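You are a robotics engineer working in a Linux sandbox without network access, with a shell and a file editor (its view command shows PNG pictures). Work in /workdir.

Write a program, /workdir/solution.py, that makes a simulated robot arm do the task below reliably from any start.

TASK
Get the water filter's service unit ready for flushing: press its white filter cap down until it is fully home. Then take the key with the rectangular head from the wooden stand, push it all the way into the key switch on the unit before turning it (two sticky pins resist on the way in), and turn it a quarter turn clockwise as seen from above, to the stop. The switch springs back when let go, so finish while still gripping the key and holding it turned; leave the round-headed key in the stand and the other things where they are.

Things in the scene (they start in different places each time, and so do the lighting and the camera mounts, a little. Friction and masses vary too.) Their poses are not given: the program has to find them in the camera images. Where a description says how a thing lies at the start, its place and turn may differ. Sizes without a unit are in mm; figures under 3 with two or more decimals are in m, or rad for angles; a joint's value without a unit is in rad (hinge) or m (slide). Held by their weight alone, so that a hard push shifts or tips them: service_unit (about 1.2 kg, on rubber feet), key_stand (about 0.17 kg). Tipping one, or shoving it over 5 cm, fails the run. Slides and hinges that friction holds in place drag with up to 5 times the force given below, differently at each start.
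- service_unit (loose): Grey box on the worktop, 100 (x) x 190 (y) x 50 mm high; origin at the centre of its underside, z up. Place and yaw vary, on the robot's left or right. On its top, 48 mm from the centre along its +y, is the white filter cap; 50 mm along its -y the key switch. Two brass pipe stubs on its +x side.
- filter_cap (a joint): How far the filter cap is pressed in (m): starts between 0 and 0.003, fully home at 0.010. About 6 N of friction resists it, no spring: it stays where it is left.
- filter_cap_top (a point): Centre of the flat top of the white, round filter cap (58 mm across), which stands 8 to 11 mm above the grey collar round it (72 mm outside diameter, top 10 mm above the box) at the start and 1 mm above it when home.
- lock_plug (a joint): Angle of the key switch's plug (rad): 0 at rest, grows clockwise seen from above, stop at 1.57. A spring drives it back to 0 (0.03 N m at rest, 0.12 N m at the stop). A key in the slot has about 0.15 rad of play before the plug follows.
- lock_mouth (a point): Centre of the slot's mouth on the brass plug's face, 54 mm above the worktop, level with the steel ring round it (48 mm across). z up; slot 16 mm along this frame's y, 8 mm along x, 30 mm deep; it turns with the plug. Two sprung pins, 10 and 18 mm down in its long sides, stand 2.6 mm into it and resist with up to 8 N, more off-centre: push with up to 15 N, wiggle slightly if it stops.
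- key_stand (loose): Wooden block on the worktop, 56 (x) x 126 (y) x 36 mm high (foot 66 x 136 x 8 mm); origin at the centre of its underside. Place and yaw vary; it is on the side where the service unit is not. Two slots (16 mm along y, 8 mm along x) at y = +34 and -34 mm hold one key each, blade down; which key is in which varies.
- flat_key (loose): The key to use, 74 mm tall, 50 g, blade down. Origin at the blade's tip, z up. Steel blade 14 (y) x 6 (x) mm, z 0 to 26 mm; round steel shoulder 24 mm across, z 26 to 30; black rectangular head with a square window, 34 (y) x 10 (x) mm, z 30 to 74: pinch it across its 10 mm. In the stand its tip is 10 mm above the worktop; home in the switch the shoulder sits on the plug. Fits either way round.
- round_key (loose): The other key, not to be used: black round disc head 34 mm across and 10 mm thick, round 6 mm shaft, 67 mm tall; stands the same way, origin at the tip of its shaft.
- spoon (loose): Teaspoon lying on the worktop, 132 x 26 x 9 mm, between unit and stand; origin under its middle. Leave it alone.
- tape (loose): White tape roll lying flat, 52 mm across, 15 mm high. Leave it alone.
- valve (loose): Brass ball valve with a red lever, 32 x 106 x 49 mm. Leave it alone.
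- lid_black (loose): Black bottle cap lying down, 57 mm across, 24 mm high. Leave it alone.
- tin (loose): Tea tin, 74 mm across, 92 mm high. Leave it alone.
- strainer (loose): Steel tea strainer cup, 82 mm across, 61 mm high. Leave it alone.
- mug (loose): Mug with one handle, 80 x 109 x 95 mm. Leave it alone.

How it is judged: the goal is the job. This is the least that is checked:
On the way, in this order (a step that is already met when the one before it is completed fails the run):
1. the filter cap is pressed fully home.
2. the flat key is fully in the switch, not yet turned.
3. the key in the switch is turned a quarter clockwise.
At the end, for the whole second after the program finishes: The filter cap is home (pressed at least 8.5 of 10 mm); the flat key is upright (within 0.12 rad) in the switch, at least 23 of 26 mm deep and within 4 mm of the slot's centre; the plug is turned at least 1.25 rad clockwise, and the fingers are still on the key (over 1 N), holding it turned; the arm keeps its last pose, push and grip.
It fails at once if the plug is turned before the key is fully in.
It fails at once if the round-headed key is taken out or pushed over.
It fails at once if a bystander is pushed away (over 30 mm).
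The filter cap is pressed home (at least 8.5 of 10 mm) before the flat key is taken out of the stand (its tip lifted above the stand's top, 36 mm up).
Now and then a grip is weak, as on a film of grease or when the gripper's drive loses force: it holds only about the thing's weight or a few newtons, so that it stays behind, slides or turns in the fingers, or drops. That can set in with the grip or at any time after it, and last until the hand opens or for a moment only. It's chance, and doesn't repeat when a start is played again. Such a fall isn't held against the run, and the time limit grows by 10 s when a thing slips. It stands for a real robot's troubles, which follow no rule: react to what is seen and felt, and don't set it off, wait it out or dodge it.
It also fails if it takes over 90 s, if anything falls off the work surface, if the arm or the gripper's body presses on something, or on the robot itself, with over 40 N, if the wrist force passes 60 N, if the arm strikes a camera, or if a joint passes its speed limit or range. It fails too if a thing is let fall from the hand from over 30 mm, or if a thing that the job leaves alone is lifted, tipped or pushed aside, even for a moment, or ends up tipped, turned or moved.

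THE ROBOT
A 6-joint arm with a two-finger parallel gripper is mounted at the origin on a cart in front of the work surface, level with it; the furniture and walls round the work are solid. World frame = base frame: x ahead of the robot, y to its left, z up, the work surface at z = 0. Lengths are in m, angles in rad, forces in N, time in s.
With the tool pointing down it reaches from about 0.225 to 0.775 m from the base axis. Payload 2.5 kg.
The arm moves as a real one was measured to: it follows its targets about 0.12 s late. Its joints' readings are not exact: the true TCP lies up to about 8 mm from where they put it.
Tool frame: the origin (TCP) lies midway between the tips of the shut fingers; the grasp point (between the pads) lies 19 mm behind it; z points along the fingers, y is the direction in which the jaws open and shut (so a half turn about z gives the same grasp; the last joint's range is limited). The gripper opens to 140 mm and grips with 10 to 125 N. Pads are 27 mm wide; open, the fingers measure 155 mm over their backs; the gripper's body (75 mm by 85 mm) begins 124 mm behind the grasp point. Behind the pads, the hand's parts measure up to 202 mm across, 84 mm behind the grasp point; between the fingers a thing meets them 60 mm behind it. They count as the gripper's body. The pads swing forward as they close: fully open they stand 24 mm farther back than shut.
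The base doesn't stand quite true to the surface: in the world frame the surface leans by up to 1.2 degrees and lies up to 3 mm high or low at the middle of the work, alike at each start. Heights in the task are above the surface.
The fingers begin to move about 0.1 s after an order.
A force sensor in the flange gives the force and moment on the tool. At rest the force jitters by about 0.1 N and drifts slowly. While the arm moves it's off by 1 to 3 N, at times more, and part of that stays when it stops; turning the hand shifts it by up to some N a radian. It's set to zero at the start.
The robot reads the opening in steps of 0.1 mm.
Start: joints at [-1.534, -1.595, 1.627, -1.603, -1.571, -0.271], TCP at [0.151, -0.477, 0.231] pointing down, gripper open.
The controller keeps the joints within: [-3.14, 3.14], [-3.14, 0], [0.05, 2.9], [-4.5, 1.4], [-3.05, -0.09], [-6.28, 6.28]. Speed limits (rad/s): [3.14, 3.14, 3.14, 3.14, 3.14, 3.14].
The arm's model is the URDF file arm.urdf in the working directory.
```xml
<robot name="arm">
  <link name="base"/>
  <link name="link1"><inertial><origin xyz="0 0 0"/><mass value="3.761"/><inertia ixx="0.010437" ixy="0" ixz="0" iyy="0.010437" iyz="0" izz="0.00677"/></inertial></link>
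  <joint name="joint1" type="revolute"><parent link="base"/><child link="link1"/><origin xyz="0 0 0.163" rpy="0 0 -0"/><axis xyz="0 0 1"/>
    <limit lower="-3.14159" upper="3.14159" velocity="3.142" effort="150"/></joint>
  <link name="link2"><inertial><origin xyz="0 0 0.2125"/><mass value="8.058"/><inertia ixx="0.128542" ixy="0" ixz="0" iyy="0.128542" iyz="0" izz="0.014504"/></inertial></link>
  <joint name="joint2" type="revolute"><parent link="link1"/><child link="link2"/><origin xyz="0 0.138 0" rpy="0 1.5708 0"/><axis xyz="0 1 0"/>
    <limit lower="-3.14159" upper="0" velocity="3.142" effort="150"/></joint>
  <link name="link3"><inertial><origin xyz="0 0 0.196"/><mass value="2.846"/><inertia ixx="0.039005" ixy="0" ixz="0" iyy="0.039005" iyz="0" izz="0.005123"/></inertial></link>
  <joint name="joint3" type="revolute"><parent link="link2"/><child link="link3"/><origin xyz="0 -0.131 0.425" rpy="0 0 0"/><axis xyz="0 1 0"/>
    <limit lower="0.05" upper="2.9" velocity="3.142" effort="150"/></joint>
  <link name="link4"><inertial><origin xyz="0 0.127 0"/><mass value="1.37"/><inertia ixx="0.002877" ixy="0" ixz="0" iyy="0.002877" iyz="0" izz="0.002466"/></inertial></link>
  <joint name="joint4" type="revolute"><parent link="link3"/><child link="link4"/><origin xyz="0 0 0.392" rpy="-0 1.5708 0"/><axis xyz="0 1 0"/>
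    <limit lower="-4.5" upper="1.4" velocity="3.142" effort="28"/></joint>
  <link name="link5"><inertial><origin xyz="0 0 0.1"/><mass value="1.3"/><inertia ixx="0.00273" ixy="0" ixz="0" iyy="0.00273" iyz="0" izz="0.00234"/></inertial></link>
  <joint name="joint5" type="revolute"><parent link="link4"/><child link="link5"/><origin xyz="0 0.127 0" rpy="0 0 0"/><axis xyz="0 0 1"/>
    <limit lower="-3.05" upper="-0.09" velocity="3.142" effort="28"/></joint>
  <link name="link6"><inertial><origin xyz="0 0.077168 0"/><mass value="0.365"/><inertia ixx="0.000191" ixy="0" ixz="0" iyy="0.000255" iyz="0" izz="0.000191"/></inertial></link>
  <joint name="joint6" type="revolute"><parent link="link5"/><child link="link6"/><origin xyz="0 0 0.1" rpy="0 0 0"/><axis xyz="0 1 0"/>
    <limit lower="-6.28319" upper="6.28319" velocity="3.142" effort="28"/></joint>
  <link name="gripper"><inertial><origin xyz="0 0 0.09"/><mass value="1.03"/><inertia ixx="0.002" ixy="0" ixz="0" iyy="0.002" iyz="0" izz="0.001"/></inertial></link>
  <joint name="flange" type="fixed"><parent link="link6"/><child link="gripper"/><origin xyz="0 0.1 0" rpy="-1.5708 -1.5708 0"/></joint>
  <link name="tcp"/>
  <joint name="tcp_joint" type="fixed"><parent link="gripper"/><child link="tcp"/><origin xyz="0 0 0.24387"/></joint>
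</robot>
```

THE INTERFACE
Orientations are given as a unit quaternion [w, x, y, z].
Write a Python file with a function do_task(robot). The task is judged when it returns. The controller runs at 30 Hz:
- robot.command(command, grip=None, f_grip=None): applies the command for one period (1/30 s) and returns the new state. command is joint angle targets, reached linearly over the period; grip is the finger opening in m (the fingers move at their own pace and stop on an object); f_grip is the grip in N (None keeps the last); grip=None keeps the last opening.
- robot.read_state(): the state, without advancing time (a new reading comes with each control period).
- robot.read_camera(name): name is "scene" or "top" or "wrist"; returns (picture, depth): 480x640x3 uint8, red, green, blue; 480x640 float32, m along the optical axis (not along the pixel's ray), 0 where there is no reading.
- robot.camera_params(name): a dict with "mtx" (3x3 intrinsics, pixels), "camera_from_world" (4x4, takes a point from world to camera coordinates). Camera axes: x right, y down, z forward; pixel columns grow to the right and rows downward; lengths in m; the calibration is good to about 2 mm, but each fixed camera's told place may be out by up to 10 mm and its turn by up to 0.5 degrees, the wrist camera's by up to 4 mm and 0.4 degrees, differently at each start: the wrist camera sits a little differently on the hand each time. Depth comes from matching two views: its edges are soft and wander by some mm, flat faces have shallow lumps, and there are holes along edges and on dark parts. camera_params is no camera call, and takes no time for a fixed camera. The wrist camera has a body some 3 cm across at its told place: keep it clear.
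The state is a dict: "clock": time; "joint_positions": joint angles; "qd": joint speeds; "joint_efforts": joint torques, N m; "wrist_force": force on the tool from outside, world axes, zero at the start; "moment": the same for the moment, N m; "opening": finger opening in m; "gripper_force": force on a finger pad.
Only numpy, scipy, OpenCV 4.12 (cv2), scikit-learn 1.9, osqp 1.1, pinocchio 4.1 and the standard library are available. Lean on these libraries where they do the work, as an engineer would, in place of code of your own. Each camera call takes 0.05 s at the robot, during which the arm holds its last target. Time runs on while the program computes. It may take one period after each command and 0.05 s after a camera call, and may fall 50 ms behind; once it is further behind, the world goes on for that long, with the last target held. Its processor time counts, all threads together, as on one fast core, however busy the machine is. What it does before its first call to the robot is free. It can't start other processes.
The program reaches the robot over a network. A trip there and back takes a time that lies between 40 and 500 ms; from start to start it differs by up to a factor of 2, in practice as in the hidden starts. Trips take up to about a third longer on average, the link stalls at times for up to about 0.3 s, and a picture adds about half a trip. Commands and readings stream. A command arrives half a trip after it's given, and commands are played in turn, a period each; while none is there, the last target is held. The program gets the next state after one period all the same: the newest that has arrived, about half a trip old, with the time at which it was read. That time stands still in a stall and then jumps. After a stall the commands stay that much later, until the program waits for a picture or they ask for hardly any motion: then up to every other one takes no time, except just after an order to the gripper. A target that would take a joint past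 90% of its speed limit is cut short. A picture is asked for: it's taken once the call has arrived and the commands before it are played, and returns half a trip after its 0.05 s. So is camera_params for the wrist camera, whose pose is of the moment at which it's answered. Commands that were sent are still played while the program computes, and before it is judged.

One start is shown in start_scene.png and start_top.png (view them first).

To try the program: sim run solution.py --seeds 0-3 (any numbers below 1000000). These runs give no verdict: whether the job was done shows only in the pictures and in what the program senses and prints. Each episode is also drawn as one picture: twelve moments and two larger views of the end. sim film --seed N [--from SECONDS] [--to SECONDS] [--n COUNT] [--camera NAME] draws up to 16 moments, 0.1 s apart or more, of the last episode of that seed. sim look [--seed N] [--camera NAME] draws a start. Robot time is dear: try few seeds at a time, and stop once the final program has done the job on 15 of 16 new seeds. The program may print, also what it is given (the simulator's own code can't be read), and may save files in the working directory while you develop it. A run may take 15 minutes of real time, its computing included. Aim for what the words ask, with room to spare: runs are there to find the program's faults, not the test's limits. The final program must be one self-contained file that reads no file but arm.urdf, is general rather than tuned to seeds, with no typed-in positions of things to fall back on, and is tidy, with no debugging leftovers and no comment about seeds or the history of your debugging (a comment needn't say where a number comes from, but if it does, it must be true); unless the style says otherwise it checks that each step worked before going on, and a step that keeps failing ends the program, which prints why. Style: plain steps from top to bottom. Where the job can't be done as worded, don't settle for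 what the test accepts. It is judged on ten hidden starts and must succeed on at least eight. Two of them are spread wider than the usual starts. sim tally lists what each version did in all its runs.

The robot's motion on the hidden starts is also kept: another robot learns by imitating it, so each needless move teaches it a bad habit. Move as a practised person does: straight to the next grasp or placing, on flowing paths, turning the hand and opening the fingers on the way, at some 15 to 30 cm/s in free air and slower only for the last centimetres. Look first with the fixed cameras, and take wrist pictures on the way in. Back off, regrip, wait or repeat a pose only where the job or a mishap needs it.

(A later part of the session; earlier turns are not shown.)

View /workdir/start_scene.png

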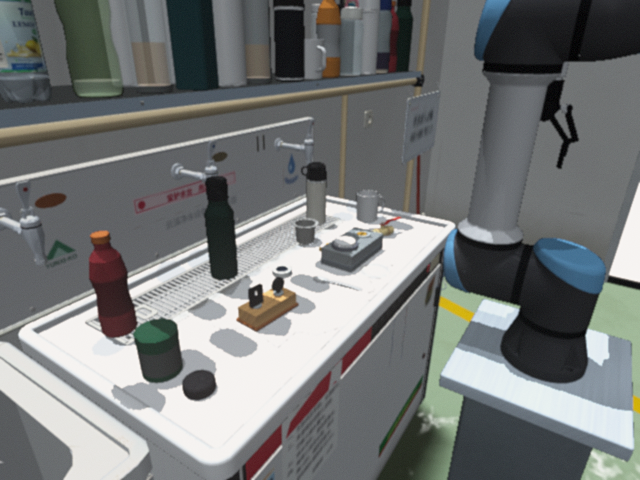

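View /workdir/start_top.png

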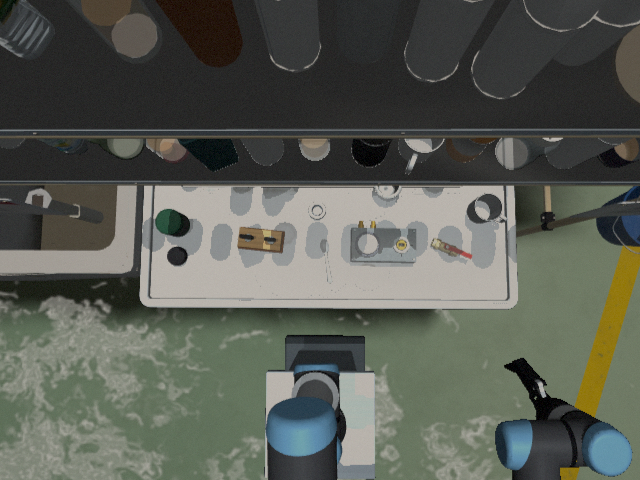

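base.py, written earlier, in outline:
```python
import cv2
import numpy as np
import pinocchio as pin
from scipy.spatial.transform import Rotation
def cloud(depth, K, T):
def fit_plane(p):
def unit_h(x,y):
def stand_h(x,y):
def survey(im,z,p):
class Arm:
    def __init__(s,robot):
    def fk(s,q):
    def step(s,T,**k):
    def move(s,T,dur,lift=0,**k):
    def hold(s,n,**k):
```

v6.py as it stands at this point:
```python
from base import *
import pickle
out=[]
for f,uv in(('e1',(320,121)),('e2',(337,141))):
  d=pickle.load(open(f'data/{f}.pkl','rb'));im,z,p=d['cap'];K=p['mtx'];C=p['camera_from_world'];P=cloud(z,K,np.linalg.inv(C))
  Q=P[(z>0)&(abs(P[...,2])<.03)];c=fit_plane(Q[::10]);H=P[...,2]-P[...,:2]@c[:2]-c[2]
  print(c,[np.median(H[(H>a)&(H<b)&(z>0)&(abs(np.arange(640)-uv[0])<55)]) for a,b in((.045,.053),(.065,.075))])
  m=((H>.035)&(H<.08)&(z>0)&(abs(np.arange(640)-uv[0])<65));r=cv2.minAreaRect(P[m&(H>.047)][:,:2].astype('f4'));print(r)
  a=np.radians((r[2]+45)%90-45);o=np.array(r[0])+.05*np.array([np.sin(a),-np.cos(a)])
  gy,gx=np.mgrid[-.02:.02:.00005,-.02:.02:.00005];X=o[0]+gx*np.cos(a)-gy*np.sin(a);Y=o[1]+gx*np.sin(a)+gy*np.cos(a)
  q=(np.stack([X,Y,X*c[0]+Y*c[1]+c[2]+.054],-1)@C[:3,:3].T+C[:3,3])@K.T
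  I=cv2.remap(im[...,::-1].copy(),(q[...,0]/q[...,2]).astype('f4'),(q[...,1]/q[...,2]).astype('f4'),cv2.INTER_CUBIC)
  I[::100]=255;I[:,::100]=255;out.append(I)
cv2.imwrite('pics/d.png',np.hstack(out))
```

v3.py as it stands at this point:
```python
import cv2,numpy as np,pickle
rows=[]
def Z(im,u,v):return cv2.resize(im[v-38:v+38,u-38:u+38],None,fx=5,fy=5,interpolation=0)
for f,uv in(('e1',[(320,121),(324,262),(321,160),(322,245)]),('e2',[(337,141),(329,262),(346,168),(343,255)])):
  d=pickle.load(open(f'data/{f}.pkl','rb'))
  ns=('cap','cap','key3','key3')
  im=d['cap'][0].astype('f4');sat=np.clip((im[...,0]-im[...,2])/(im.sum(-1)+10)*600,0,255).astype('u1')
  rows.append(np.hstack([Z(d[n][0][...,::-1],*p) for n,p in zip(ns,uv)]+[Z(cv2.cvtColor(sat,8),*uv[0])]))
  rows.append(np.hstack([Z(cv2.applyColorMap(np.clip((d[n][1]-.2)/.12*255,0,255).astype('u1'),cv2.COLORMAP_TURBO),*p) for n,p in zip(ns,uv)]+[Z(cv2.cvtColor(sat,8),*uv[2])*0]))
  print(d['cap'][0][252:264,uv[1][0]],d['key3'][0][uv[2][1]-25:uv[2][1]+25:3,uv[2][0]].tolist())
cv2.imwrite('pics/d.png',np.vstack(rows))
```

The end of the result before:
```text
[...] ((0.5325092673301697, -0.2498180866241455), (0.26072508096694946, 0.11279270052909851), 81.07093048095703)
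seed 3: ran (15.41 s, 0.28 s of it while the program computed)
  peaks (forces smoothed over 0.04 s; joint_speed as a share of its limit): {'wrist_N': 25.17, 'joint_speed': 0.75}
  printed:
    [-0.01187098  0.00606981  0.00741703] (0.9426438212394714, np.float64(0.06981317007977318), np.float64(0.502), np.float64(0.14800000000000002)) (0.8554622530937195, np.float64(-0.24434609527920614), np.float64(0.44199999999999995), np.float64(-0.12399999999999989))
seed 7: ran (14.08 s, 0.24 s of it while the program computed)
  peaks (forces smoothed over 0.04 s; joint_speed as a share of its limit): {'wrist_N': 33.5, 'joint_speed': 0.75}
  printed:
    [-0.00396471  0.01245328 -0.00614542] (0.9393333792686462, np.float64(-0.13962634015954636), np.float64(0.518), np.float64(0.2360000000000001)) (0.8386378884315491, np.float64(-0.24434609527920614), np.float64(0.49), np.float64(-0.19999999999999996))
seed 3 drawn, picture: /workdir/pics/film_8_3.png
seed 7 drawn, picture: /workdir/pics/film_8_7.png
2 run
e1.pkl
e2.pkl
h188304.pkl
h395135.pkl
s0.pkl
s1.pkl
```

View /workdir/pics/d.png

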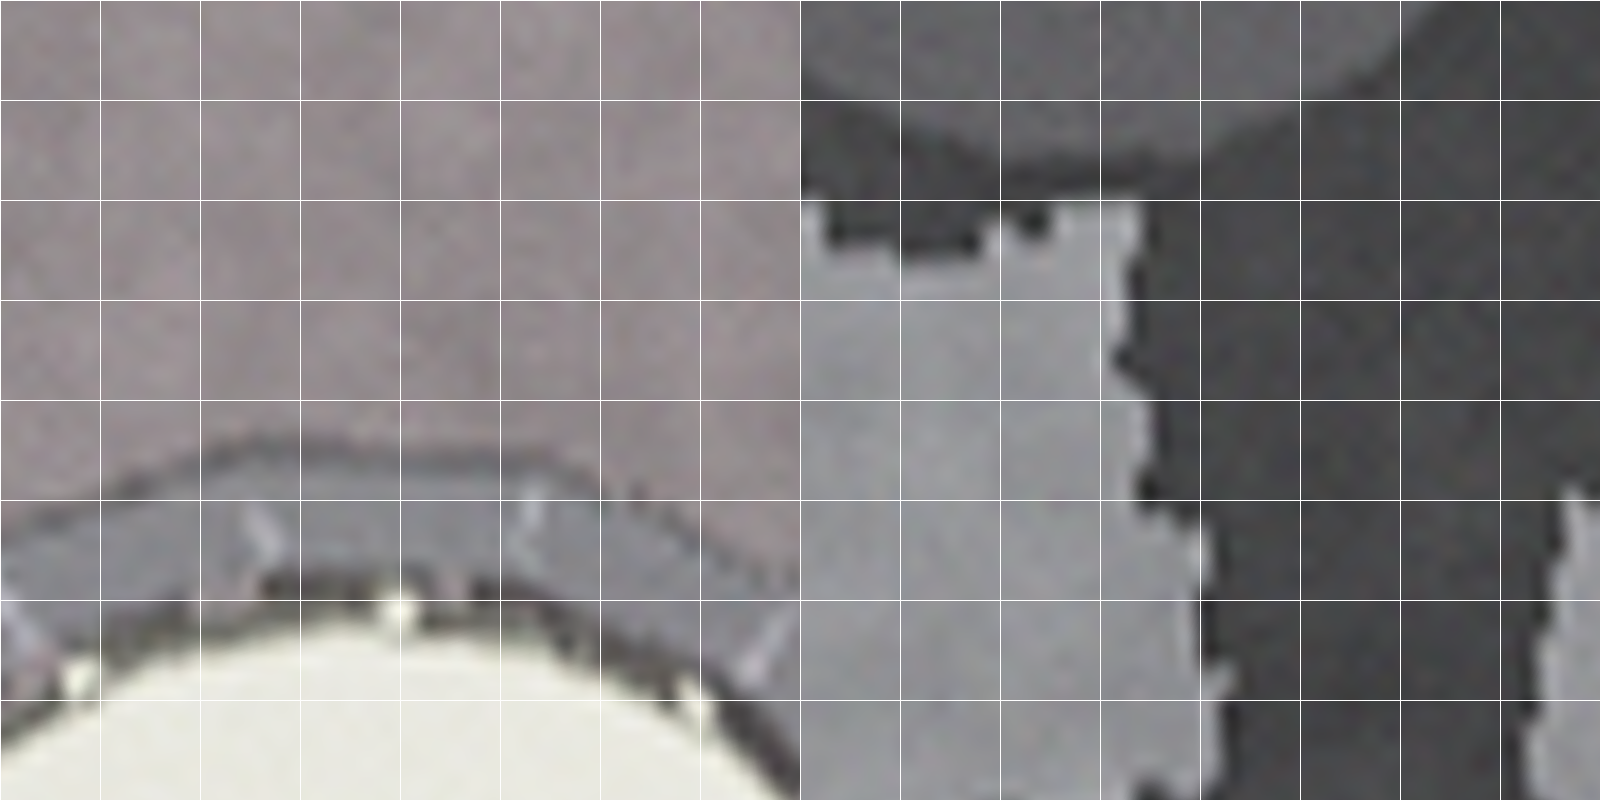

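```bash
cd /workdir; cat > v6.py <<'E'
from base import *
import pickle,glob
np.set_printoptions(precision=2,suppress=True)
out=[]
def plug(im,z,p,a,show):
  K=p['mtx'];C=p['camera_from_world'];W=np.linalg.inv(C);P=cloud(z,K,W)
  Q=P[(z>0)&(abs(P[...,2])<.03)];c=fit_plane(Q[::10]);H=P[...,2]-P[...,:2]@c[:2]-c[2]
  f=im.astype('f4');s=(f[...,0]-f[...,2])/(f.sum(-1)+10);m=((s>.15)&(H>.02)).astype('u1');m[:,:290]=0;m[:,370:]=0
  cn=max(cv2.findContours(m,0,1)[0],key=cv2.contourArea);M=cv2.moments(cn);uv=np.array([M['m10'],M['m01'],M['m00']])/M['m00']
  hb=np.median(H[(H>.046)&(H<.053)&(z>0)&(abs(np.arange(640)-uv[0])<55)])
  r=W[:3,:3]@np.linalg.solve(K,uv);n=np.array([-c[0],-c[1],1]);o=W[:3,3]+r*(c[2]+hb+.004-n@W[:3,3])/(n@r)
  gy,gx=np.mgrid[-.02:.02:.00005,-.02:.02:.00005];X=o[0]+gx*np.cos(a)-gy*np.sin(a);Y=o[1]+gx*np.sin(a)+gy*np.cos(a)
  q=(np.stack([X,Y,X*c[0]+Y*c[1]+c[2]+hb+.004],-1)@C[:3,:3].T+C[:3,3])@K.T
  I=cv2.remap(im[...,::-1].copy(),(q[...,0]/q[...,2]).astype('f4'),(q[...,1]/q[...,2]).astype('f4'),cv2.INTER_CUBIC)
  I[::100]=255;I[:,::100]=255
  if show:out.append(I)
  g=cv2.cvtColor(im,cv2.COLOR_RGB2GRAY).astype('f4')
  col=g[240:275,322:332].mean(1);dv=-np.diff(col);i=np.argmax(dv*(col[1:]<90));v=240+i+.5+(dv[i+1]-dv[i-1])/dv[i-1:i+2].sum()
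  row=g[int(v)+3:int(v)+6].mean(0);lo=row[326];d=np.diff(row);il=300+np.argmin(d[300:326]*(row[301:327]<lo+60));ir=326+np.argmax(d[326:350]*(row[326:350]<lo+60))
  u=(il+.5+(d[il+1]-d[il-1])/d[il-1:il+2].sum()+ir+.5+(d[ir+1]-d[ir-1])/d[ir-1:ir+2].sum())/2
  return o,c,hb,(u,v,ir-il)
for f in sorted(glob.glob('data/h*')):
  d=pickle.load(open(f,'rb'));oa,c,hb,t=plug(*d['a'],d['a_'],1);ob,cb,hb2,t2=plug(*d['b'],d['a_'],0)
  print(f,c*1e3,cb*1e3,hb,hb2,t,t2)
  Ta=d['a_T'];e=Ta[:3,:3].T@(ob-oa)/2;print('cam corr at plug',e*1e3)
  L=d['log'];i=np.argmax(L[:,9]-L[-60:-50,9].mean()>4+99*(np.arange(len(L))<len(L)-60));print('touch',L[i,4:7]*1e3,'box top',1e3*(cb@[*L[i,4:6],1]+hb2),(L[i,4:7]-ob)*1e3)
  dz=L[i,6]-(cb@[*L[i,4:6],1]+hb2)
  M=np.linalg.inv(Ta)@np.linalg.inv(d['a'][2]['camera_from_world']);print(M[:3,3]*1e3)
  r=M[:3,:3]@np.linalg.solve(d['a'][2]['mtx'],[t[0],t[1],1]);o=M[:3,3]+[e[0],e[1],-dz];print('dz',dz,'tip',(o-r*o[2]/r[2])*1e3)
cv2.imwrite('pics/d.png',np.hstack(out))
E
python v6.py
```

View /workdir/pics/d.png

```text
data/h188304.pkl [-17.05  13.13   2.28] [-21.84  10.96   4.97] 0.05024199783613576 0.05031390045844947 (np.float64(328.1659075403586), np.float64(254.7217742651701), np.int64(23)) (np.float64(328.2731906399131), np.float64(254.72653728723526), np.int64(23))
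cam corr at plug [-0.01 -0.1  -0.07]
touch [507.65  68.19  44.5 ] box top 44.94888738544754 [  9.25 -39.09  -5.08]
[  68.57   -0.86 -223.2 ]
dz -0.0004465378912939383 tip [12.23  0.12  0.  ]
data/h395135.pkl [-19.21  13.55   1.72] [-17.56   7.93   1.74] 0.050512887901588414 0.050685017478823056 (np.float64(326.7825639694929), np.float64(255.23430967330933), np.int64(23)) (np.float64(326.74281560629606), np.float64(255.2664398998022), np.int64(23))
cam corr at plug [0.99 0.77 0.01]
touch [506.94 156.78  49.48] box top 44.769839423372105 [  1.52 -29.82   0.45]
[  68.57   -0.87 -223.2 ]
dz 0.0047140994523822005 tip [11.56  0.05  0.  ]
```

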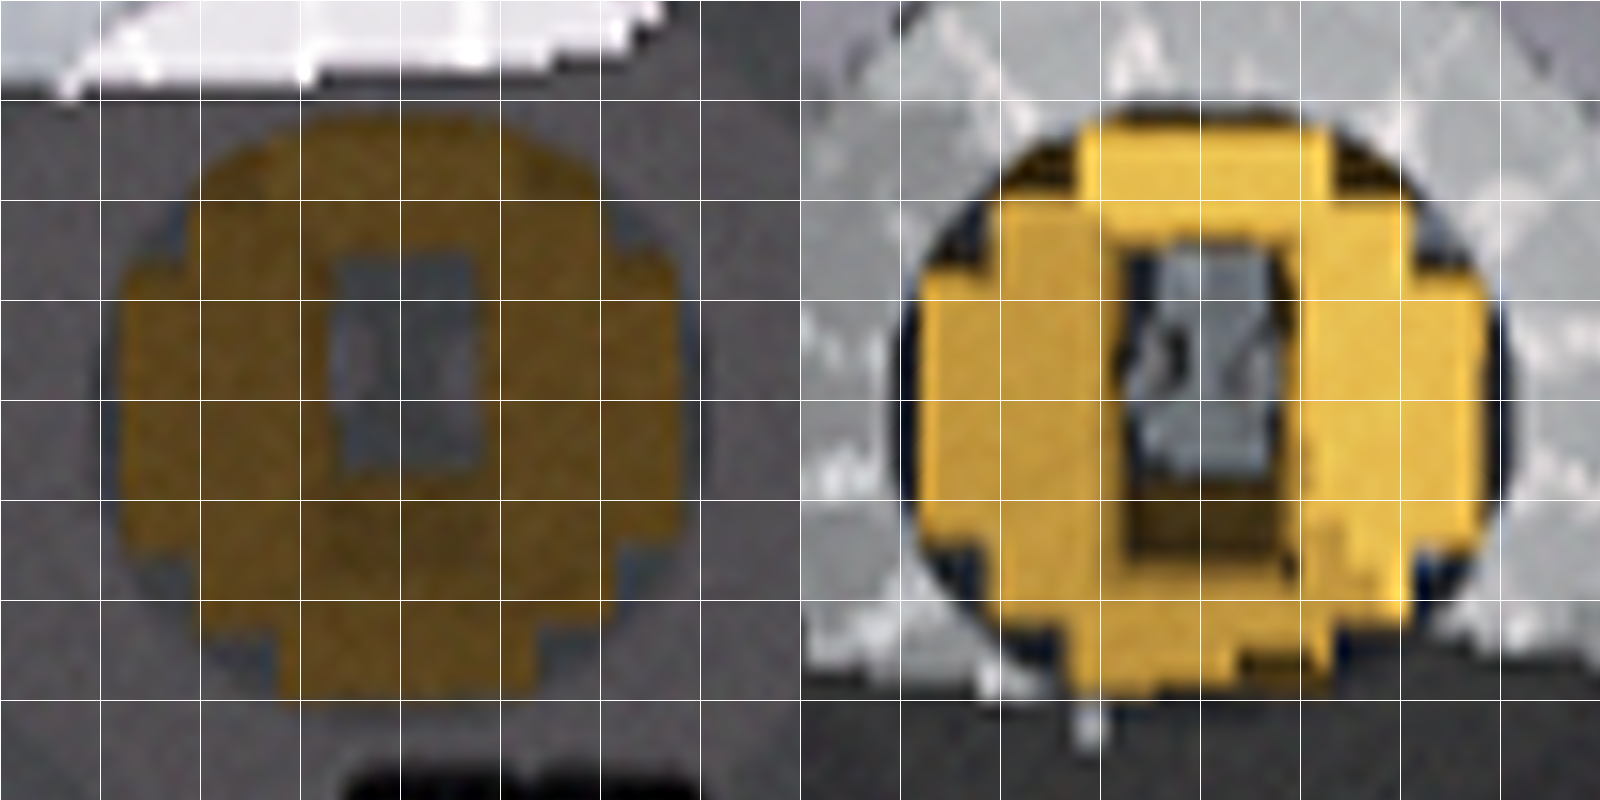

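```bash
cd /workdir; cat > solution.py <<'E'
"""Press the filter cap home, put the flat key into the key switch and hold it turned.

Units are m, rad, N and s. Poses are 4x4 matrices in the robot's base frame.
"""
import cv2
import numpy as np
import pinocchio as pin
from scipy.interpolate import BSpline
from scipy.ndimage import map_coordinates
from scipy.optimize import least_squares
from scipy.spatial.transform import Rotation

DT = 1 / 30
SPEED = 0.28             # in free air
ACCELERATION = 0.6
STIFFNESS = 14e3         # of the arm against a firm thing, N/m
TRIES = 3

BOX_TOP = 0.050          # heights above the worktop
CAP_HOME = 0.061
LOCK_MOUTH = 0.054
STAND_TOP = 0.036
KEY_IN_STAND = 0.010
CAP_Y, LOCK_Y, SLOT_Y = 0.048, -0.050, 0.034

BLADE = 0.026            # heights along the key, from its tip
HEAD_BOTTOM, HEAD_TOP = 0.030, 0.074
PINCH = 0.033            # where the fingertips end: just above the shoulder
HEAD_WIDTH, HEAD_THICKNESS = 0.034, 0.010

FINGERTIP_EDGE = 0.013   # from the tool's axis to the edge that the wrist camera sees
OPEN = 0.045
GRIP_FORCE = 40.0
WRIST_ROOM = 0.055       # the wrist's radius and a margin, kept between tool axis and shelf
SHELF_HEIGHT = 0.41      # from here up the shelf is in the wrist's way


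class Failure(Exception):
    """A step did not work and cannot be mended."""


# ---------------------------------------------------------------- poses

def shift(x=0.0, y=0.0, z=0.0):
    pose = np.eye(4)
    pose[:3, 3] = x, y, z
    return pose


def turn(x=0.0, y=0.0, z=0.0):
    pose = np.eye(4)
    pose[:3, :3] = Rotation.from_rotvec([x, y, z]).as_matrix()
    return pose


def apply(pose, points):
    return np.asarray(points) @ pose[:3, :3].T + pose[:3, 3]


inv = np.linalg.inv

# The tool pointing down a thing's z, jaws along its x, wrist camera on its -y side.
DOWN = np.array([[0, -1, 0, 0], [-1, 0, 0, 0], [0, 0, -1, 0], [0, 0, 0, 1.0]])


def leaned(pose, shelf_x):
    """The pose, leaned about its y just enough for a hand on its z axis to clear the shelf."""
    lever = SHELF_HEIGHT - pose[2, 3]
    excess = pose[0, 3] + lever * pose[0, 2] + WRIST_ROOM - shelf_x
    lean = max(excess, 0.0) / (lever * pose[0, 0])
    if abs(lean) > 0.2:
        raise Failure("the shelf leaves no room for the wrist")
    return pose @ turn(y=-lean)


# ---------------------------------------------------------------- the arm

def timed_path(start, poses, speed):
    """Poses, one per period, on a smooth path that rounds the corners at all but the last pose."""
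    knots = [np.r_[p[:3, 3], pin.log3(p[:3, :3] @ start[:3, :3].T)] for p in [start, *poses]]
    degree = min(2, len(poses))
    breaks = np.r_[[0] * degree, np.linspace(0, 1, len(knots) - degree + 1), [1] * degree]
    path = BSpline(breaks, np.array(knots), degree)(np.linspace(0, 1, 200))
    steps = np.diff(path * [1, 1, 1, 0.2, 0.2, 0.2], axis=0)
    ds = np.linalg.norm(steps, axis=1) + 1e-9
    bend = np.linalg.norm(np.diff(steps / ds[:, None], axis=0), axis=1) / ds[1:] + 1e-9
    v = np.r_[0, np.minimum(speed, np.sqrt(2 * ACCELERATION / bend)), 0]
    for i in range(len(ds)):
        v[i + 1] = min(v[i + 1], np.sqrt(v[i] ** 2 + 2 * ACCELERATION * ds[i]))
    for i in reversed(range(len(ds))):
        v[i] = min(v[i], np.sqrt(v[i + 1] ** 2 + 2 * ACCELERATION * ds[i]))
    t = np.r_[0, np.cumsum(2 * ds / (v[1:] + v[:-1]))]
    index = np.interp(np.arange(-4 * DT, t[-1] + 6 * DT, DT), t, np.arange(len(t)))
    samples = np.column_stack([np.interp(index, np.arange(len(t)), column) for column in path.T])
    samples = np.lib.stride_tricks.sliding_window_view(samples, 6, axis=0).mean(axis=-1)
    return [pin.SE3(pin.exp3(s[3:]) @ start[:3, :3], s[:3]).homogeneous for s in samples]


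class Arm:
    """Cartesian motion, force readings and wrist pictures."""

    def __init__(self, robot):
        self.model = pin.buildModelFromUrdf("arm.urdf")
        self.data = self.model.createData()
        self.tcp = self.model.getFrameId("tcp")
        self.robot = robot
        self.state = robot.read_state()
        self.joints = np.array(self.state["joint_positions"])
        self.target = self.tool_pose(self.joints)
        self.stale = 0
        self.readings = [np.zeros(6)]
        self.zero = np.zeros(6)
        told = robot.camera_params("wrist")
        self.lens = told["mtx"]
        self.mount = inv(self.target) @ inv(told["camera_from_world"])

    def tool_pose(self, joints):
        pin.framesForwardKinematics(self.model, self.data, np.asarray(joints))
        return self.data.oMf[self.tcp].homogeneous.copy()

    @property
    def pose(self):
        return self.tool_pose(self.state["joint_positions"])

    @property
    def force(self):
        return np.mean(self.readings[-2:], axis=0)[:3] - self.zero[:3]

    @property
    def moment(self):
        return np.mean(self.readings[-2:], axis=0)[3:] - self.zero[3:]

    def tare(self):
        self.zero = np.mean(self.readings[-5:], axis=0)

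    def solve(self, pose, joints):
        """The joint angles for a tool pose, from angles near it."""
        for _ in range(3):
            now = self.tool_pose(joints)
            error = np.r_[pose[:3, 3] - now[:3, 3], pin.log3(pose[:3, :3] @ now[:3, :3].T)]
            jacobian = pin.computeFrameJacobian(self.model, self.data, joints, self.tcp,
                                                pin.LOCAL_WORLD_ALIGNED)
            joints = joints + np.linalg.solve(jacobian, error)
        return joints

    def step(self, pose, grip=None, f_grip=None):
        self.joints, self.target = self.solve(pose, self.joints), pose
        clock = self.state["clock"]
        self.state = self.robot.command(self.joints, grip=grip, f_grip=f_grip)
        self.stale = self.stale + 1 if self.state["clock"] == clock else 0
        self.readings.append(np.r_[self.state["wrist_force"], self.state["moment"]])

    def hold(self, seconds):
        for _ in range(round(seconds / DT)):
            self.step(self.target)

    def move(self, *poses, speed=SPEED, grip=None, grip_after=0.0, stop_if=None):
        """Flow past the poses to the last one. Brakes and returns False if stop_if() holds."""
        path = timed_path(self.target, poses, speed)
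        for i, pose in enumerate(path):
            self.step(pose, grip=grip if i * DT >= grip_after else None)
            if stop_if and stop_if():
                for ahead in np.cumsum(np.linspace(0.9, 0.1, 9)):
                    a, b = (pin.SE3(path[min(i + int(ahead) + k, len(path) - 1)]) for k in (0, 1))
                    self.step(pin.SE3.Interpolate(a, b, ahead % 1).homogeneous)
                return False
        return True

    def feel(self, advance=0.0, twist=0.0, about=None):
        """One period in contact: advance along the tool's z, twist clockwise, yield sideways."""
        if self.stale > 1:
            return self.step(self.target)
        axis = self.target[:3, 2]
        side = self.force - axis * (self.force @ axis)
        excess = max(np.linalg.norm(side) - 1.5, 0.0)
        give = side / (excess + 1.5) * min(2.5e-4 * excess, 0.004)
        pose = self.target if about is None else self.target @ about @ turn(z=twist * DT) @ inv(about)
        self.step(shift(*(give + axis * advance) * DT) @ pose)

    @property
    def push(self):
        """The force with which the tool pushes along its z."""
        return -self.force @ self.target[:3, 2]

    def close(self):
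        """Shut the fingers and wait until they stand still."""
        self.step(self.target, grip=0.0, f_grip=GRIP_FORCE)
        openings = []
        for _ in range(60):
            self.feel()
            if not self.stale:
                openings.append(self.state["opening"])
            if len(openings) > 3 and openings[-1] < OPEN - 0.005 and np.ptp(openings[-3:]) < 3e-4:
                break

    def look(self):
        self.hold(0.1)
        picture, depth = self.robot.read_camera("wrist")
        self.state = self.robot.read_state()
        return View(picture, depth, self.lens, self.pose @ self.mount)


# ---------------------------------------------------------------- seeing

class View:
    """A picture with its depth and the camera's pose."""

    def __init__(self, picture, depth, lens, pose):
        self.picture, self.depth, self.lens, self.pose = picture, depth, lens, pose

    def points(self, stride=1):
        v, u = np.nonzero(self.depth[::stride, ::stride])
        pixels = np.column_stack([u * stride, v * stride, np.ones(len(u))])
        return apply(self.pose, pixels @ inv(self.lens).T * self.depth[v * stride, u * stride, None])

    def project(self, points):
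        pixels = apply(inv(self.pose), points) @ self.lens.T
        return pixels[..., :2] / pixels[..., 2:]

    def darkness(self):
        return -np.log(cv2.cvtColor(self.picture, cv2.COLOR_RGB2GRAY) + np.float32(80))

    def brassiness(self):
        """Red over blue, whatever the light or shade."""
        red, green, blue = cv2.split(self.picture.astype(np.float32))
        return (red - blue) / (red + green + blue + 30)


def fixed_view(robot, name):
    told = robot.camera_params(name)
    return View(*robot.read_camera(name), told["mtx"], inv(told["camera_from_world"]))


def find_worktop(points):
    """A frame on the worktop's plane, nearly the base frame."""
    points = points[(np.abs(points[:, 2]) < 0.03) & (points[:, 0] > 0.33) & (np.abs(points[:, 1]) < 0.5)]
    if len(points) < 100:
        raise Failure("the worktop is not in view")
    terms = np.column_stack([points[:, :2], np.ones(len(points))])
    plane = np.array([0, 0, np.median(points[:, 2])])
    for tolerance in (0.015, 0.008, 0.004, 0.003, 0.002):
        near = np.abs(terms @ plane - points[:, 2]) < tolerance
        plane = np.linalg.lstsq(terms[near], points[near, 2], rcond=None)[0]
    return shift(z=plane[2]) @ turn(x=plane[1], y=-plane[0])


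def unit_shape(x, y):
    """The unit's height at x, y, and where that is to be compared."""
    radius = np.hypot(x, y - CAP_Y)
    box = (np.abs(x) < 0.050) & (np.abs(y) < 0.095)
    height = np.select([radius < 0.029, radius < 0.036, box], [0.070, 0.060, BOX_TOP])
    return height, (np.abs(x) < 0.066) & (np.abs(y) < 0.111)


def stand_shape(x, y):
    keys = (np.abs(x) < 0.005) & (np.abs(np.abs(y) - SLOT_Y) < 0.017)
    block = (np.abs(x) < 0.028) & (np.abs(y) < 0.063)
    return np.select([keys, block], [0.060, STAND_TOP]), (np.abs(x) < 0.048) & (np.abs(y) < 0.083)


def match_shape(points, frame, shape, reach, cell, yaws):
    """The pose on the frame's plane, within reach of its origin, where the shape fits best."""
    half = round(0.13 / cell)
    middle = np.round(np.array(reach) / cell).astype(int) + half
    local = apply(inv(frame), points)
    cells = np.round(local[:, :2] / cell).astype(int) + middle
    keep = np.all((cells >= 0) & (cells <= 2 * middle), axis=1) & (np.abs(local[:, 2] - 0.04) < 0.06)
    heights = np.full(2 * middle + 1, -1, np.float32)
    np.maximum.at(heights, tuple(cells[keep].T), local[keep, 2])
    seen = np.float32(heights > -1)
    heights *= seen
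    x, y = np.mgrid[-half:half + 1, -half:half + 1] * cell
    fits = []
    for yaw in yaws:
        model, area = map(np.float32, shape(x * np.cos(yaw) + y * np.sin(yaw),
                                            y * np.cos(yaw) - x * np.sin(yaw)))
        error = sum(cv2.matchTemplate(a, b, cv2.TM_CCORR) for a, b in (
            (heights ** 2, area), (-2 * heights, model), (0.2 + 0.8 * seen, model ** 2)))
        least, _, where, _ = cv2.minMaxLoc(error / np.sum(model ** 2))
        fits.append((least, yaw, *(np.array(where[::-1]) + half - middle) * cell))
    error, yaw, x, y = min(fits)
    if error > 0.45:
        raise Failure(f"nothing in view fits the {shape.__name__.replace('_', ' ')}")
    return frame @ shift(x, y) @ turn(z=yaw)


def refind(view, rough, shape, top):
    """The pose of the unit or the stand in a wrist view, from a rough one."""
    points = view.points(2)
    worktop = find_worktop(points[::8])
    local = inv(worktop) @ rough
    guess = worktop @ shift(*local[:2, 3]) @ turn(z=np.arctan2(local[1, 0], local[0, 0]))
    pose = match_shape(points, guess, shape, (0.03, 0.03), 0.002, np.radians(np.arange(-7.5, 8, 1.5)))
    local = apply(inv(pose), points)
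    on_top = (shape(*local[:, :2].T)[0] == top) & (np.abs(local[:, 2] - top) < 0.003)
    return pose @ shift(z=np.median(local[on_top, 2]) - top)


def fit_edges(view, image, edges, start, reach):
    """Fit parameters so that edges(parameters) lie where the image falls off most steeply.

    The edges are pairs of points in space, each edge with the image's high side to its left
    as the camera sees it. Returns the parameters and the share of the outline that was found.
    """
    def outline(parameters):
        ends = view.project(edges(parameters))
        along = ends[:, 1] - ends[:, 0]
        points = ends[:, None, 0] + np.linspace(0.15, 0.85, 6)[:, None] * along[:, None]
        outward = along[:, ::-1] * [-1, 1] / np.linalg.norm(along, axis=1, keepdims=True)
        return points.reshape(-1, 2), np.repeat(outward, 6, axis=0)

    def misfit(parameters):
        return np.sum((outline(parameters)[0] - found) * outward, axis=1)

    fitted = np.array(start, float)
    for pixels in (reach, 2.0, 1.5):
        points, outward = outline(fitted)
        offsets = np.arange(-pixels - 0.75, pixels + 0.8, 0.25)
        probes = points[:, None] + offsets[:, None] * outward[:, None]
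        profiles = map_coordinates(image, [probes[..., 1], probes[..., 0]], order=1, mode="nearest")
        drop = profiles[:, :-6] - profiles[:, 6:]
        weight = np.clip(drop - 0.7 * drop.max(axis=1, keepdims=True), 0, None) + 1e-9
        found = points + outward * (weight @ offsets[3:-3] / weight.sum(axis=1))[:, None]
        clear = drop.max(axis=1) > 0.08
        fitted = least_squares(lambda p: np.r_[misfit(p) * clear, p - start], fitted,
                               loss="soft_l1", f_scale=0.3, x_scale=1e-3, max_nfev=12).x
    return fitted, np.mean(clear & (np.abs(misfit(fitted)) < 0.8))


def polygon_edges(corners):
    return np.stack([corners, np.roll(corners, -1, axis=0)], axis=1)


def find_lock(view, rough, hidden_beyond=np.inf):
    """The pose of the slot's mouth, from the outline of the brass plug and of the slot in it."""
    quarter = np.array([(14, -6.6), (14, 6.6), (10.5, 6.6), (10.5, 10.5), (6.6, 10.5)]) * 1e-3
    rim = np.vstack([apply(turn(z=k * np.pi / 2), np.c_[quarter, np.zeros(5)]) for k in range(4)])
    slot = np.array([(4, -8, 0), (-4, -8, 0), (-4, 8, 0), (4, 8, 0)]) * 1e-3
    edges = np.vstack([polygon_edges(rim), polygon_edges(slot)])
    edges[..., 1] = np.minimum(edges[..., 1], hidden_beyond)
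    along = edges[:, 1] - edges[:, 0]
    length = np.linalg.norm(along, axis=1)
    camera = apply(inv(rough), view.pose[:3, 3])
    wall_in_view = np.cross(along, [0, 0, 1]) @ camera > 0.05 * length * camera[2]
    edges = edges[(length > 0.003) & ~wall_in_view & (edges[..., 1].min(axis=1) < hidden_beyond)]
    offset, share = fit_edges(view, view.brassiness(), lambda p: apply(rough @ shift(*p), edges), [0, 0], 4.0)
    return rough @ shift(*offset) if share > 0.5 else None


HEAD_CORNERS = np.array([(x * HEAD_THICKNESS / 2, y * HEAD_WIDTH / 2, z)
                         for x in (-1, 1) for y in (-1, 1) for z in (HEAD_BOTTOM, HEAD_TOP)])


def head_top(points, slot):
    """The points on top of whatever stands in the slot, in the slot's frame."""
    local = apply(inv(slot), points)
    return local[(np.abs(local[:, 0]) < 0.010) & (np.abs(local[:, 1]) < 0.022)
                 & (local[:, 2] > 0.045) & (local[:, 2] < 0.085)]


def find_flat_key(view, slot):
    """The pose of the flat key if it stands in the slot (a frame at its tip), else None."""
    top = head_top(view.points(), slot)
    if len(top) < 60 or np.percentile(top[:, 2], 60) < HEAD_TOP - 0.004:
        return None
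    top = top[top[:, 2] > HEAD_TOP - 0.004]
    rough = slot @ shift(*np.percentile(top[:, :2], [5, 95], axis=0).mean(axis=0))
    hull = cv2.convexHull(np.float32(view.project(apply(rough, HEAD_CORNERS))), clockwise=True,
                          returnPoints=False).ravel()
    edges = polygon_edges(HEAD_CORNERS[hull])

    def placed(p):
        return rough @ shift(p[0], p[1]) @ turn(z=p[2])

    fitted, share = fit_edges(view, view.darkness(), lambda p: apply(placed(p), edges), [0, 0, 0], 4.0)
    print("key fit", fitted, share, (inv(slot) @ placed(fitted))[:2, 3], np.percentile(top[:, 2], 60))  # DEV
    return placed(fitted) if share > 0.5 else rough


def find_fingertips(view, tool):
    """The camera's ray to the middle of the shut fingertips' near edge, in the tool frame."""
    corners = np.array([(0, -8, -12), (0, -8, 0), (0, 8, 0), (0, 8, -12)]) * 1e-3
    edges = polygon_edges(corners + [FINGERTIP_EDGE, 0, 0])[:3, ::-1]
    u, v = np.round(view.project(apply(tool, [FINGERTIP_EDGE, 0, 0]))).astype(int)
    darkness = view.darkness()
    template = np.full((16, 34), -1, np.float32)
    template[6:, 5:29] = 1
    scores = cv2.matchTemplate(darkness[v - 20:v + 24, u - 31:u + 31], template, cv2.TM_CCOEFF)
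    du, dv = (np.array(cv2.minMaxLoc(scores)[3]) - 14) * view.depth_scale if False else (np.array(cv2.minMaxLoc(scores)[3]) - 14) * 0.00068
    offset, share = fit_edges(view, darkness, lambda p: apply(tool @ shift(*p), edges), [-dv, du], 2.5)
    print("tips", offset, share)  # DEV
    if share < 0.5:
        raise Failure("the wrist camera does not show the fingertips")
    return offset


def survey(robot):
    """From the top camera: the unit, the stand, the likelier slot of the flat key, the shelf's edge."""
    points = fixed_view(robot, "top").points()
    points = points[(points[:, 0] > 0.25) & (points[:, 0] < 0.75) & (np.abs(points[:, 1]) < 0.6)]
    middle = find_worktop(points[::8]) @ shift(x=0.5)
    unit = match_shape(points, middle, unit_shape, (0.16, 0.45), 0.005, np.radians(np.arange(-180, 180, 6)))
    stand = match_shape(points, middle, stand_shape, (0.16, 0.45), 0.005, np.radians(np.arange(-90, 90, 6)))
    side = max((-1, 1), key=lambda s: np.sum(
        head_top(points, stand @ shift(0, s * SLOT_Y, KEY_IN_STAND))[:, 2] - 0.045))
    overhead = points[(np.abs(points[:, 2] - SHELF_HEIGHT - 0.05) < 0.05) & (np.abs(points[:, 1]) < 0.4)]
    shelf_x = np.percentile(overhead[:, 0], 5) if len(overhead) > 100 else np.inf
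    return unit, stand, side, shelf_x


# ---------------------------------------------------------------- the steps

def height_over(frame, pose):
    return apply(inv(frame), pose[:3, 3])[2]


def press_cap(arm, cap, travel):
    """Press the cap (a frame on its top) in. Returns the tool's pose with the cap home."""
    arm.move(cap @ shift(z=0.006) @ DOWN)
    arm.tare()
    touch, drag = None, []
    while True:
        height = height_over(cap, arm.pose)
        if touch is None and arm.push > 3.0:
            touch = height
        pressed = 0.0 if touch is None else touch - height
        if 0.001 < pressed < travel - 0.002:
            drag.append(arm.push)
        limit = min(np.median(drag) + 8.0, 38.0) if drag and pressed > travel - 0.002 else 38.0
        if arm.push > limit:
            break
        if height < -travel - 0.008:
            raise Failure("the fingers found no stop under the cap")
        near_home = touch is not None and height_over(cap, arm.target) < touch - travel + 0.001
        arm.feel(0.003 if near_home or arm.push > 33.0 else 0.008)
    print("cap", touch, pressed, travel, np.median(drag), arm.push)  # DEV
    if pressed < travel - 0.0015:
        raise Failure(f"the cap went in only {pressed * 1e3:.1f} of {travel * 1e3:.1f} mm")
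    return arm.pose


def holds_key(arm):
    return abs(arm.state["opening"] - HEAD_THICKNESS) < 0.004


def insert_key(arm, mouth, held):
    """Push the key into the slot until it stops. Returns how deep its tip is."""
    def depth(tool):
        return -height_over(mouth, tool @ held)

    arm.tare()
    while True:
        ordered = depth(arm.target)
        if arm.push > (12.0 if depth(arm.pose) > 0.002 else 5.0) or ordered > BLADE + 0.007:
            break
        arm.feel(0.005 if ordered < 0.002 else 0.010 if ordered < BLADE - 0.002 else 0.003)
    arm.hold(0.3)
    print("insert", depth(arm.pose), arm.force, arm.moment)  # DEV
    return depth(arm.pose)


def turn_key(arm, held):
    """Turn clockwise to the stop."""
    about = shift(*held[:3, 3])
    start = arm.target
    rate = 0.0
    while True:
        angle = pin.log3(start[:3, :3].T @ arm.target[:3, :3])[2]
        torque = -arm.moment @ arm.target[:3, 2]
        if angle > 1.5 and torque > 0.22 or angle > 1.9:
            break
        rate = min(rate + 3.0 * DT, 1.1, np.sqrt(0.12 ** 2 + 2 * 2.0 * max(1.64 - angle, 0)))
        arm.feel(np.clip(1e-4 * (6.0 - arm.push), -0.002, 0.001), rate, about)
    arm.hold(0.5)
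    print("turn", angle, arm.force, arm.moment, arm.state["opening"], arm.state["gripper_force"])  # DEV


def do_job(robot):
    arm = Arm(robot)
    rough_unit, stand, side, shelf_x = survey(robot)

    # Look at the unit from just above the cap, and at the shut fingertips.
    above = leaned(rough_unit @ shift(0, CAP_Y, 0.070), shelf_x - 0.01) @ shift(z=0.035) @ DOWN
    arm.move(above @ shift(z=-0.07), above, grip=0.0)
    view = arm.look()
    tips = find_fingertips(view, arm.pose)
    arm.mount = shift(*-tips) @ arm.mount
    seen_from = arm.pose
    view.pose = seen_from @ arm.mount
    unit = refind(view, rough_unit, unit_shape, BOX_TOP)
    lock = find_lock(view, unit @ shift(0, LOCK_Y, LOCK_MOUTH))
    if lock is None:
        raise Failure("the key switch is not where the unit should have it")
    local = apply(inv(unit @ shift(y=CAP_Y)), view.points(2))
    cap_height = np.median(local[(np.hypot(*local[:, :2].T) < 0.022) & (local[:, 2] < 0.08), 2])
    top_error = unit[:3, 3] - rough_unit[:3, 3]
    stand, shelf_x = shift(*top_error[:2]) @ stand, shelf_x + top_error[0]
    print("unit", unit[:3, 3], top_error, "shelf", shelf_x, "lock", (inv(unit) @ lock)[:2, 3], cap_height)  # DEV

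    # Press the cap home. Its height there tells how far along its ray the camera sits.
    home = press_cap(arm, leaned(unit @ shift(0, CAP_Y, cap_height), shelf_x), cap_height - CAP_HOME)
    ray = np.array([FINGERTIP_EDGE, 0, 0]) - arm.mount[:3, 3]
    slide = ray / ray[2] * (CAP_HOME - height_over(unit, home))
    print("slide", slide)  # DEV
    arm.mount = shift(*slide) @ arm.mount
    lock = shift(*seen_from[:3, :3] @ slide) @ lock

    # Go over to the flat key.
    slot = stand @ shift(0, side * SLOT_Y, KEY_IN_STAND)
    above = leaned(slot @ shift(z=BLADE / 2), shelf_x) @ shift(z=0.085) @ DOWN
    arm.move(arm.target @ shift(z=-0.07), above @ shift(z=-0.03), above, grip=OPEN, grip_after=0.5)
    view = arm.look()
    stand = refind(view, stand, stand_shape, STAND_TOP)
    key = find_flat_key(view, stand @ shift(0, side * SLOT_Y, KEY_IN_STAND))
    if key is None:
        print("other side")  # DEV
        key = find_flat_key(view, stand @ shift(0, -side * SLOT_Y, KEY_IN_STAND))
    pinch = leaned(key @ shift(z=BLADE / 2), shelf_x) @ shift(z=PINCH - BLADE / 2) @ DOWN
    print("key", key[:3, 3], "lean", pinch[0, 2] + key[0, 2], side)  # DEV
    arm.move(pinch @ shift(z=-0.055), pinch @ shift(z=-0.045), pinch, speed=0.15)
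    arm.tare()
    arm.close()
    print("closed", arm.state["opening"], arm.force, arm.state["gripper_force"])  # DEV
    held = inv(shift(z=PINCH) @ DOWN)

    # Carry it to the switch.
    def over(mouth, height):
        return leaned(mouth @ shift(z=-BLADE / 2), shelf_x) @ shift(z=BLADE / 2 + height) @ inv(held)

    arm.move(arm.target @ shift(z=-0.03), arm.target @ shift(z=-0.11), over(lock, 0.065), over(lock, 0.04),
             stop_if=lambda: not holds_key(arm))
    view = arm.look()
    if not holds_key(arm):
        raise Failure("lost the key")
    closer = find_lock(view, lock, -0.003)
    print("lock2", None if closer is None else (inv(lock) @ closer)[:2, 3])  # DEV
    lock = lock if closer is None else closer
    arm.move(over(lock, 0.002))
    if insert_key(arm, lock, held) < BLADE - 0.002:
        raise Failure("not in")
    turn_key(arm, held)


def do_task(robot):
    try:
        do_job(robot)
    except Failure as failure:
        print("Gave up:", failure)
E
sed -i 's/(np.array(cv2.minMaxLoc(scores)\[3\]) - 14) \* view.depth_scale if False else //' solution.py
cat > hook.py <<'E'


import pickle as _pk, os as _os, traceback as _tb
np.set_printoptions(precision=4, suppress=True, linewidth=160)
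class _Rec:
    def __init__(s, r): s.r=r; s.log=[]; s.pics=[]; s.par={}
    def command(s, q, grip=None, f_grip=None):
        st=s.r.command(q, grip=grip, f_grip=f_grip); s.log.append((q, grip, st)); return st
    def read_state(s): return s.r.read_state()
    def camera_params(s, n): s.par[n]=s.r.camera_params(n); return s.par[n]
    def read_camera(s, n):
        p=s.r.read_camera(n); s.pics.append((n, p, s.r.read_state(), len(s.log))); return p
_views=[]
_vi=View.__init__
def _vinit(s,*a): _vi(s,*a); _views.append(s)
View.__init__=_vinit
_do=do_task
def do_task(robot):
    r=_Rec(robot)
    try: _do(r)
    except Exception: print(_tb.format_exc()[-900:])
    finally:
        n='data/r%d_%d.pkl'%(int(abs(r.par['top']['camera_from_world'][0,3])*1e7), len(_os.listdir('data')))
        _pk.dump(dict(log=r.log,pics=r.pics,par=r.par,poses=[v.pose for v in _views]),open(n,'wb')); print(n)
E
cat > t1.py <<'E'
from solution import *
import solution as S,pickle,time
np.set_printoptions(precision=4,suppress=True)
m=pin.buildModelFromUrdf('arm.urdf');D=m.createData()
def fk(q):
    pin.framesForwardKinematics(m,D,q);return D.oMf[m.getFrameId('tcp')].homogeneous.copy()
for f in('s0','e1','e2'):
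    d=pickle.load(open(f'data/{f}.pkl','rb'))
    class R:
        def camera_params(s,n):return d[n][2]
        def read_camera(s,n):return d[n][:2]
    t=time.time();u,st,side,sh=survey(R());print(f,u[:3,3],st[:3,3],side,sh,time.time()-t)
    if f=='s0':continue
    V=lambda n:View(d[n][0],d[n][1],d[n][2]['mtx'],inv(d[n][2]['camera_from_world']))
    t=time.time();find_fingertips(V('cap'),fk(d['cap_s']['joint_positions']))
    for n in('cap','cap2'):
        U=refind(V(n),u,unit_shape,BOX_TOP);L=find_lock(V(n),U@shift(0,LOCK_Y,LOCK_MOUTH));print(U[:3,3],U[1,0],L[:3,3],(inv(U)@L)[:3,3],time.time()-t)
    for n in('key1','key2','key3'):
        t=time.time();St=refind(V(n),st,stand_shape,STAND_TOP)
        for s in(-1,1):
            k=find_flat_key(V(n),St@shift(0,s*SLOT_Y,KEY_IN_STAND));print(n,s,None if k is None else k[:3,3],time.time()-t)
E
python t1.py
```

```text
s0 [ 0.48   -0.08   -0.0001] [0.575  0.205  0.0027] -1 0.6269063579350634 0.3946809768676758
e1 [ 0.485  0.115 -0.003] [ 0.51   -0.1699 -0.0084] 1 0.6150269482970149 0.38634371757507324
tips [-0.0026 -0.0025] 0.8333333333333334
[ 0.4929  0.1065 -0.0056] 0.2080826944992475 [0.5053 0.058  0.0475] [ 0.0012 -0.0492  0.054 ] 0.3400590419769287
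[ 0.4933  0.1046 -0.0053] 0.2336162395457343 [0.5049 0.0577 0.0479] [-0.0004 -0.0473  0.054 ] 0.7080302238464355
key1 -1 None 0.3642094135284424
key fit [ 0.0004  0.0011 -0.0321] 0.7777777777777778 [0.0014 0.0011] 0.07392582355089229
key1 1 [ 0.5136 -0.1458  0.0013] 0.49236512184143066
key2 -1 None 0.37393832206726074
key fit [-0.0004  0.0011  0.0144] 0.9722222222222222 [-0.0007  0.002 ] 0.07391755836600981
key2 1 [ 0.5132 -0.1449  0.0009] 0.4826030731201172
key3 -1 None 0.3477973937988281
key fit [-0.0003  0.0012  0.0104] 0.9722222222222222 [-0.0008 -0.0004] 0.07391197383007561
key3 1 [ 0.5131 -0.1453  0.0009] 0.41312456130981445
e2 [ 0.53   -0.2899  0.0018] [0.54   0.265  0.0101] 1 0.6269234809707926 0.22370624542236328
tips [-0.0035  0.0011] 0.3333333333333333
Traceback (most recent call last):
  File "/workdir/t1.py", line 15, in <module>
    t=time.time();find_fingertips(V('cap'),fk(d['cap_s']['joint_positions']))
                  ~~~~~~~~~~~~~~~^^^^^^^^^^^^^^^^^^^^^^^^^^^^^^^^^^^^^^^^^^^^
  File "/workdir/solution.py", line 393, in find_fingertips
    raise Failure("the wrist camera does not show the fingertips")
solution.Failure: the wrist camera does not show the fingertips
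```

```bash
cd /workdir; python - <<'E'
s=open('solution.py').read()
a=s.index('def find_fingertips');b=s.index('def survey')
s=s[:a]+'''def find_fingertips(view, tool):
    """How far along the tool's x and y the shut fingertips seem to be from where they are."""
    def edges(p):
        corners = [(0, p[3], -0.03), (0, p[2], 0), (0, -p[2], 0), (0, -p[3], -0.03)]
        return apply(tool @ shift(FINGERTIP_EDGE + p[0], p[1]), polygon_edges(np.array(corners))[:3])

    darkness = view.darkness()
    u, v = np.round(view.project(apply(tool, [FINGERTIP_EDGE, 0, 0]))).astype(int)
    template = np.zeros((16, 34), np.float32)
    template[6:, 5:29] = 1
    scores = cv2.matchTemplate(darkness[v - 20:v + 24, u - 31:u + 31], template, cv2.TM_CCOEFF)
    pixel = apply(inv(view.pose), tool[:3, 3])[2] / view.lens[0, 0]
    right, down = (np.array(cv2.minMaxLoc(scores)[3]) - 14) * pixel
    fitted, share = fit_edges(view, darkness, edges, [-down, right, 0.0075, 0.0075], 2.5)
    print("tips", fitted, share)  # DEV
    if share < 0.5:
        raise Failure("the wrist camera does not show the fingertips")
    return fitted[:2]


'''+s[b:]
s=s.replace("(0.03, 0.03), 0.002, np.radians(np.arange(-7.5, 8, 1.5))","(0.03, 0.03), 0.003, np.radians(np.arange(-6, 7, 2))")
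s=s.replace('''    offset, share = fit_edges(view, view.brassiness(), lambda p: apply(rough @ shift(*p), edges), [0, 0], 4.0)
    return rough @ shift(*offset) if share > 0.5 else None
''','''    brassiness = view.brassiness()
    start = np.zeros(3)
    if hidden_beyond == np.inf:
        grid = np.mgrid[-0.024:0.0241:0.001, -0.024:0.0241:0.001, 0:1].reshape(3, -1).T
        brass = map_coordinates(brassiness, view.project(apply(rough, grid)).T[::-1], order=1) > 0.15
        if brass.sum() < 200:
            return None
        start[:2] = np.percentile(grid[brass, :2], [3, 97], axis=0).mean(axis=0)
    fitted, share = fit_edges(view, brassiness, lambda p: apply(planar(rough, p), edges), start, 3.5)
    print("lock fit", start, fitted, share)  # DEV
    return planar(rough, fitted) if share > 0.5 else None
''')
s=s.replace('''
    def placed(p):
        return rough @ shift(p[0], p[1]) @ turn(z=p[2])

''','').replace("placed(p)","planar(rough, p)").replace("placed(fitted)","planar(rough, fitted)")
s=s.replace('''def apply(pose''','''def planar(pose, change):
    """The pose moved in its own plane by x, y and yaw."""
    return pose @ shift(*change[:2]) @ turn(z=change[2])


def apply(pose''')
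open('solution.py','w').write(s)
E
python t1.py
```

```text
s0 [ 0.48   -0.08   -0.0001] [0.575  0.205  0.0027] -1 0.6269063579350634 0.5644919872283936
e1 [ 0.485  0.115 -0.003] [ 0.51   -0.1699 -0.0084] 1 0.6150269482970149 0.47788381576538086
tips [-0.0024 -0.0025  0.0075  0.0074] 1.0
lock fit [ 0.0015 -0.      0.    ] [ 0.0012 -0.0001  0.0136] 0.9629629629629629
[ 0.4927  0.1075 -0.0056] 0.2080826944992475 [0.5053 0.058  0.0475] [ 0.0012 -0.0501  0.054 ] 0.3331894874572754
lock fit [-0.0005  0.003   0.    ] [-0.0008  0.0027 -0.0127] 0.9722222222222222
[ 0.4933  0.1046 -0.0053] 0.24209164181138235 [0.5049 0.0577 0.0479] [-0.0008 -0.0473  0.054 ] 0.6195321083068848
key1 -1 None 0.27271461486816406
key fit [ 0.0004  0.0011 -0.0059] 0.7777777777777778 [-0.0005  0.0011] 0.07392886484596095
key1 1 [ 0.5136 -0.1458  0.0013] 0.40276122093200684
key2 -1 None 0.23792243003845215
key fit [-0.0004  0.0011  0.023 ] 0.9722222222222222 [-0.002   0.0019] 0.0739011978609922
key2 1 [ 0.5132 -0.1449  0.0009] 0.3145022392272949
key3 -1 None 0.19672751426696777
key fit [-0.0004  0.0012  0.0192] 0.9722222222222222 [-0.0021  0.0015] 0.07391292488281097
key3 1 [ 0.5131 -0.1453  0.0009] 0.27562808990478516
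e2 [ 0.53   -0.2899  0.0018] [0.54   0.265  0.0101] 1 0.6269234809707926 0.2352449893951416
tips [-0.0034  0.0011  0.0073  0.0074] 1.0
lock fit [0.0012 0.001  0.    ] [0.0011 0.0007 0.0057] 0.9537037037037037
[ 0.5215 -0.2849 -0.0122] -0.2076562275499855 [ 0.5133 -0.3343  0.0411] [ 0.0011 -0.0493  0.054 ] 0.2254652976989746
lock fit [0.0005 0.001  0.    ] [0.0007 0.0008 0.0082] 0.9444444444444444
[ 0.5215 -0.2849 -0.0118] -0.2076377754648907 [ 0.5129 -0.3341  0.0415] [ 0.0007 -0.0492  0.054 ] 0.40386438369750977
key1 -1 None 0.2019186019897461
key fit [0.     0.0018 0.0319] 0.8611111111111112 [-0.0025 -0.0004] 0.07401303745213371
key1 1 [0.5344 0.3037 0.0043] 0.278670072555542
key2 -1 None 0.18532037734985352
key fit [-0.      0.0012  0.0359] 1.0 [-0.0025 -0.0008] 0.07404948965707875
key2 1 [0.5344 0.3033 0.0044] 0.2583019733428955
key3 -1 None 0.1772756576538086
key fit [-0.0002  0.0004 -0.0328] 1.0 [-0.      0.0012] 0.07415263253405538
key3 1 [0.5342 0.3022 0.0045] 0.2850513458251953
```

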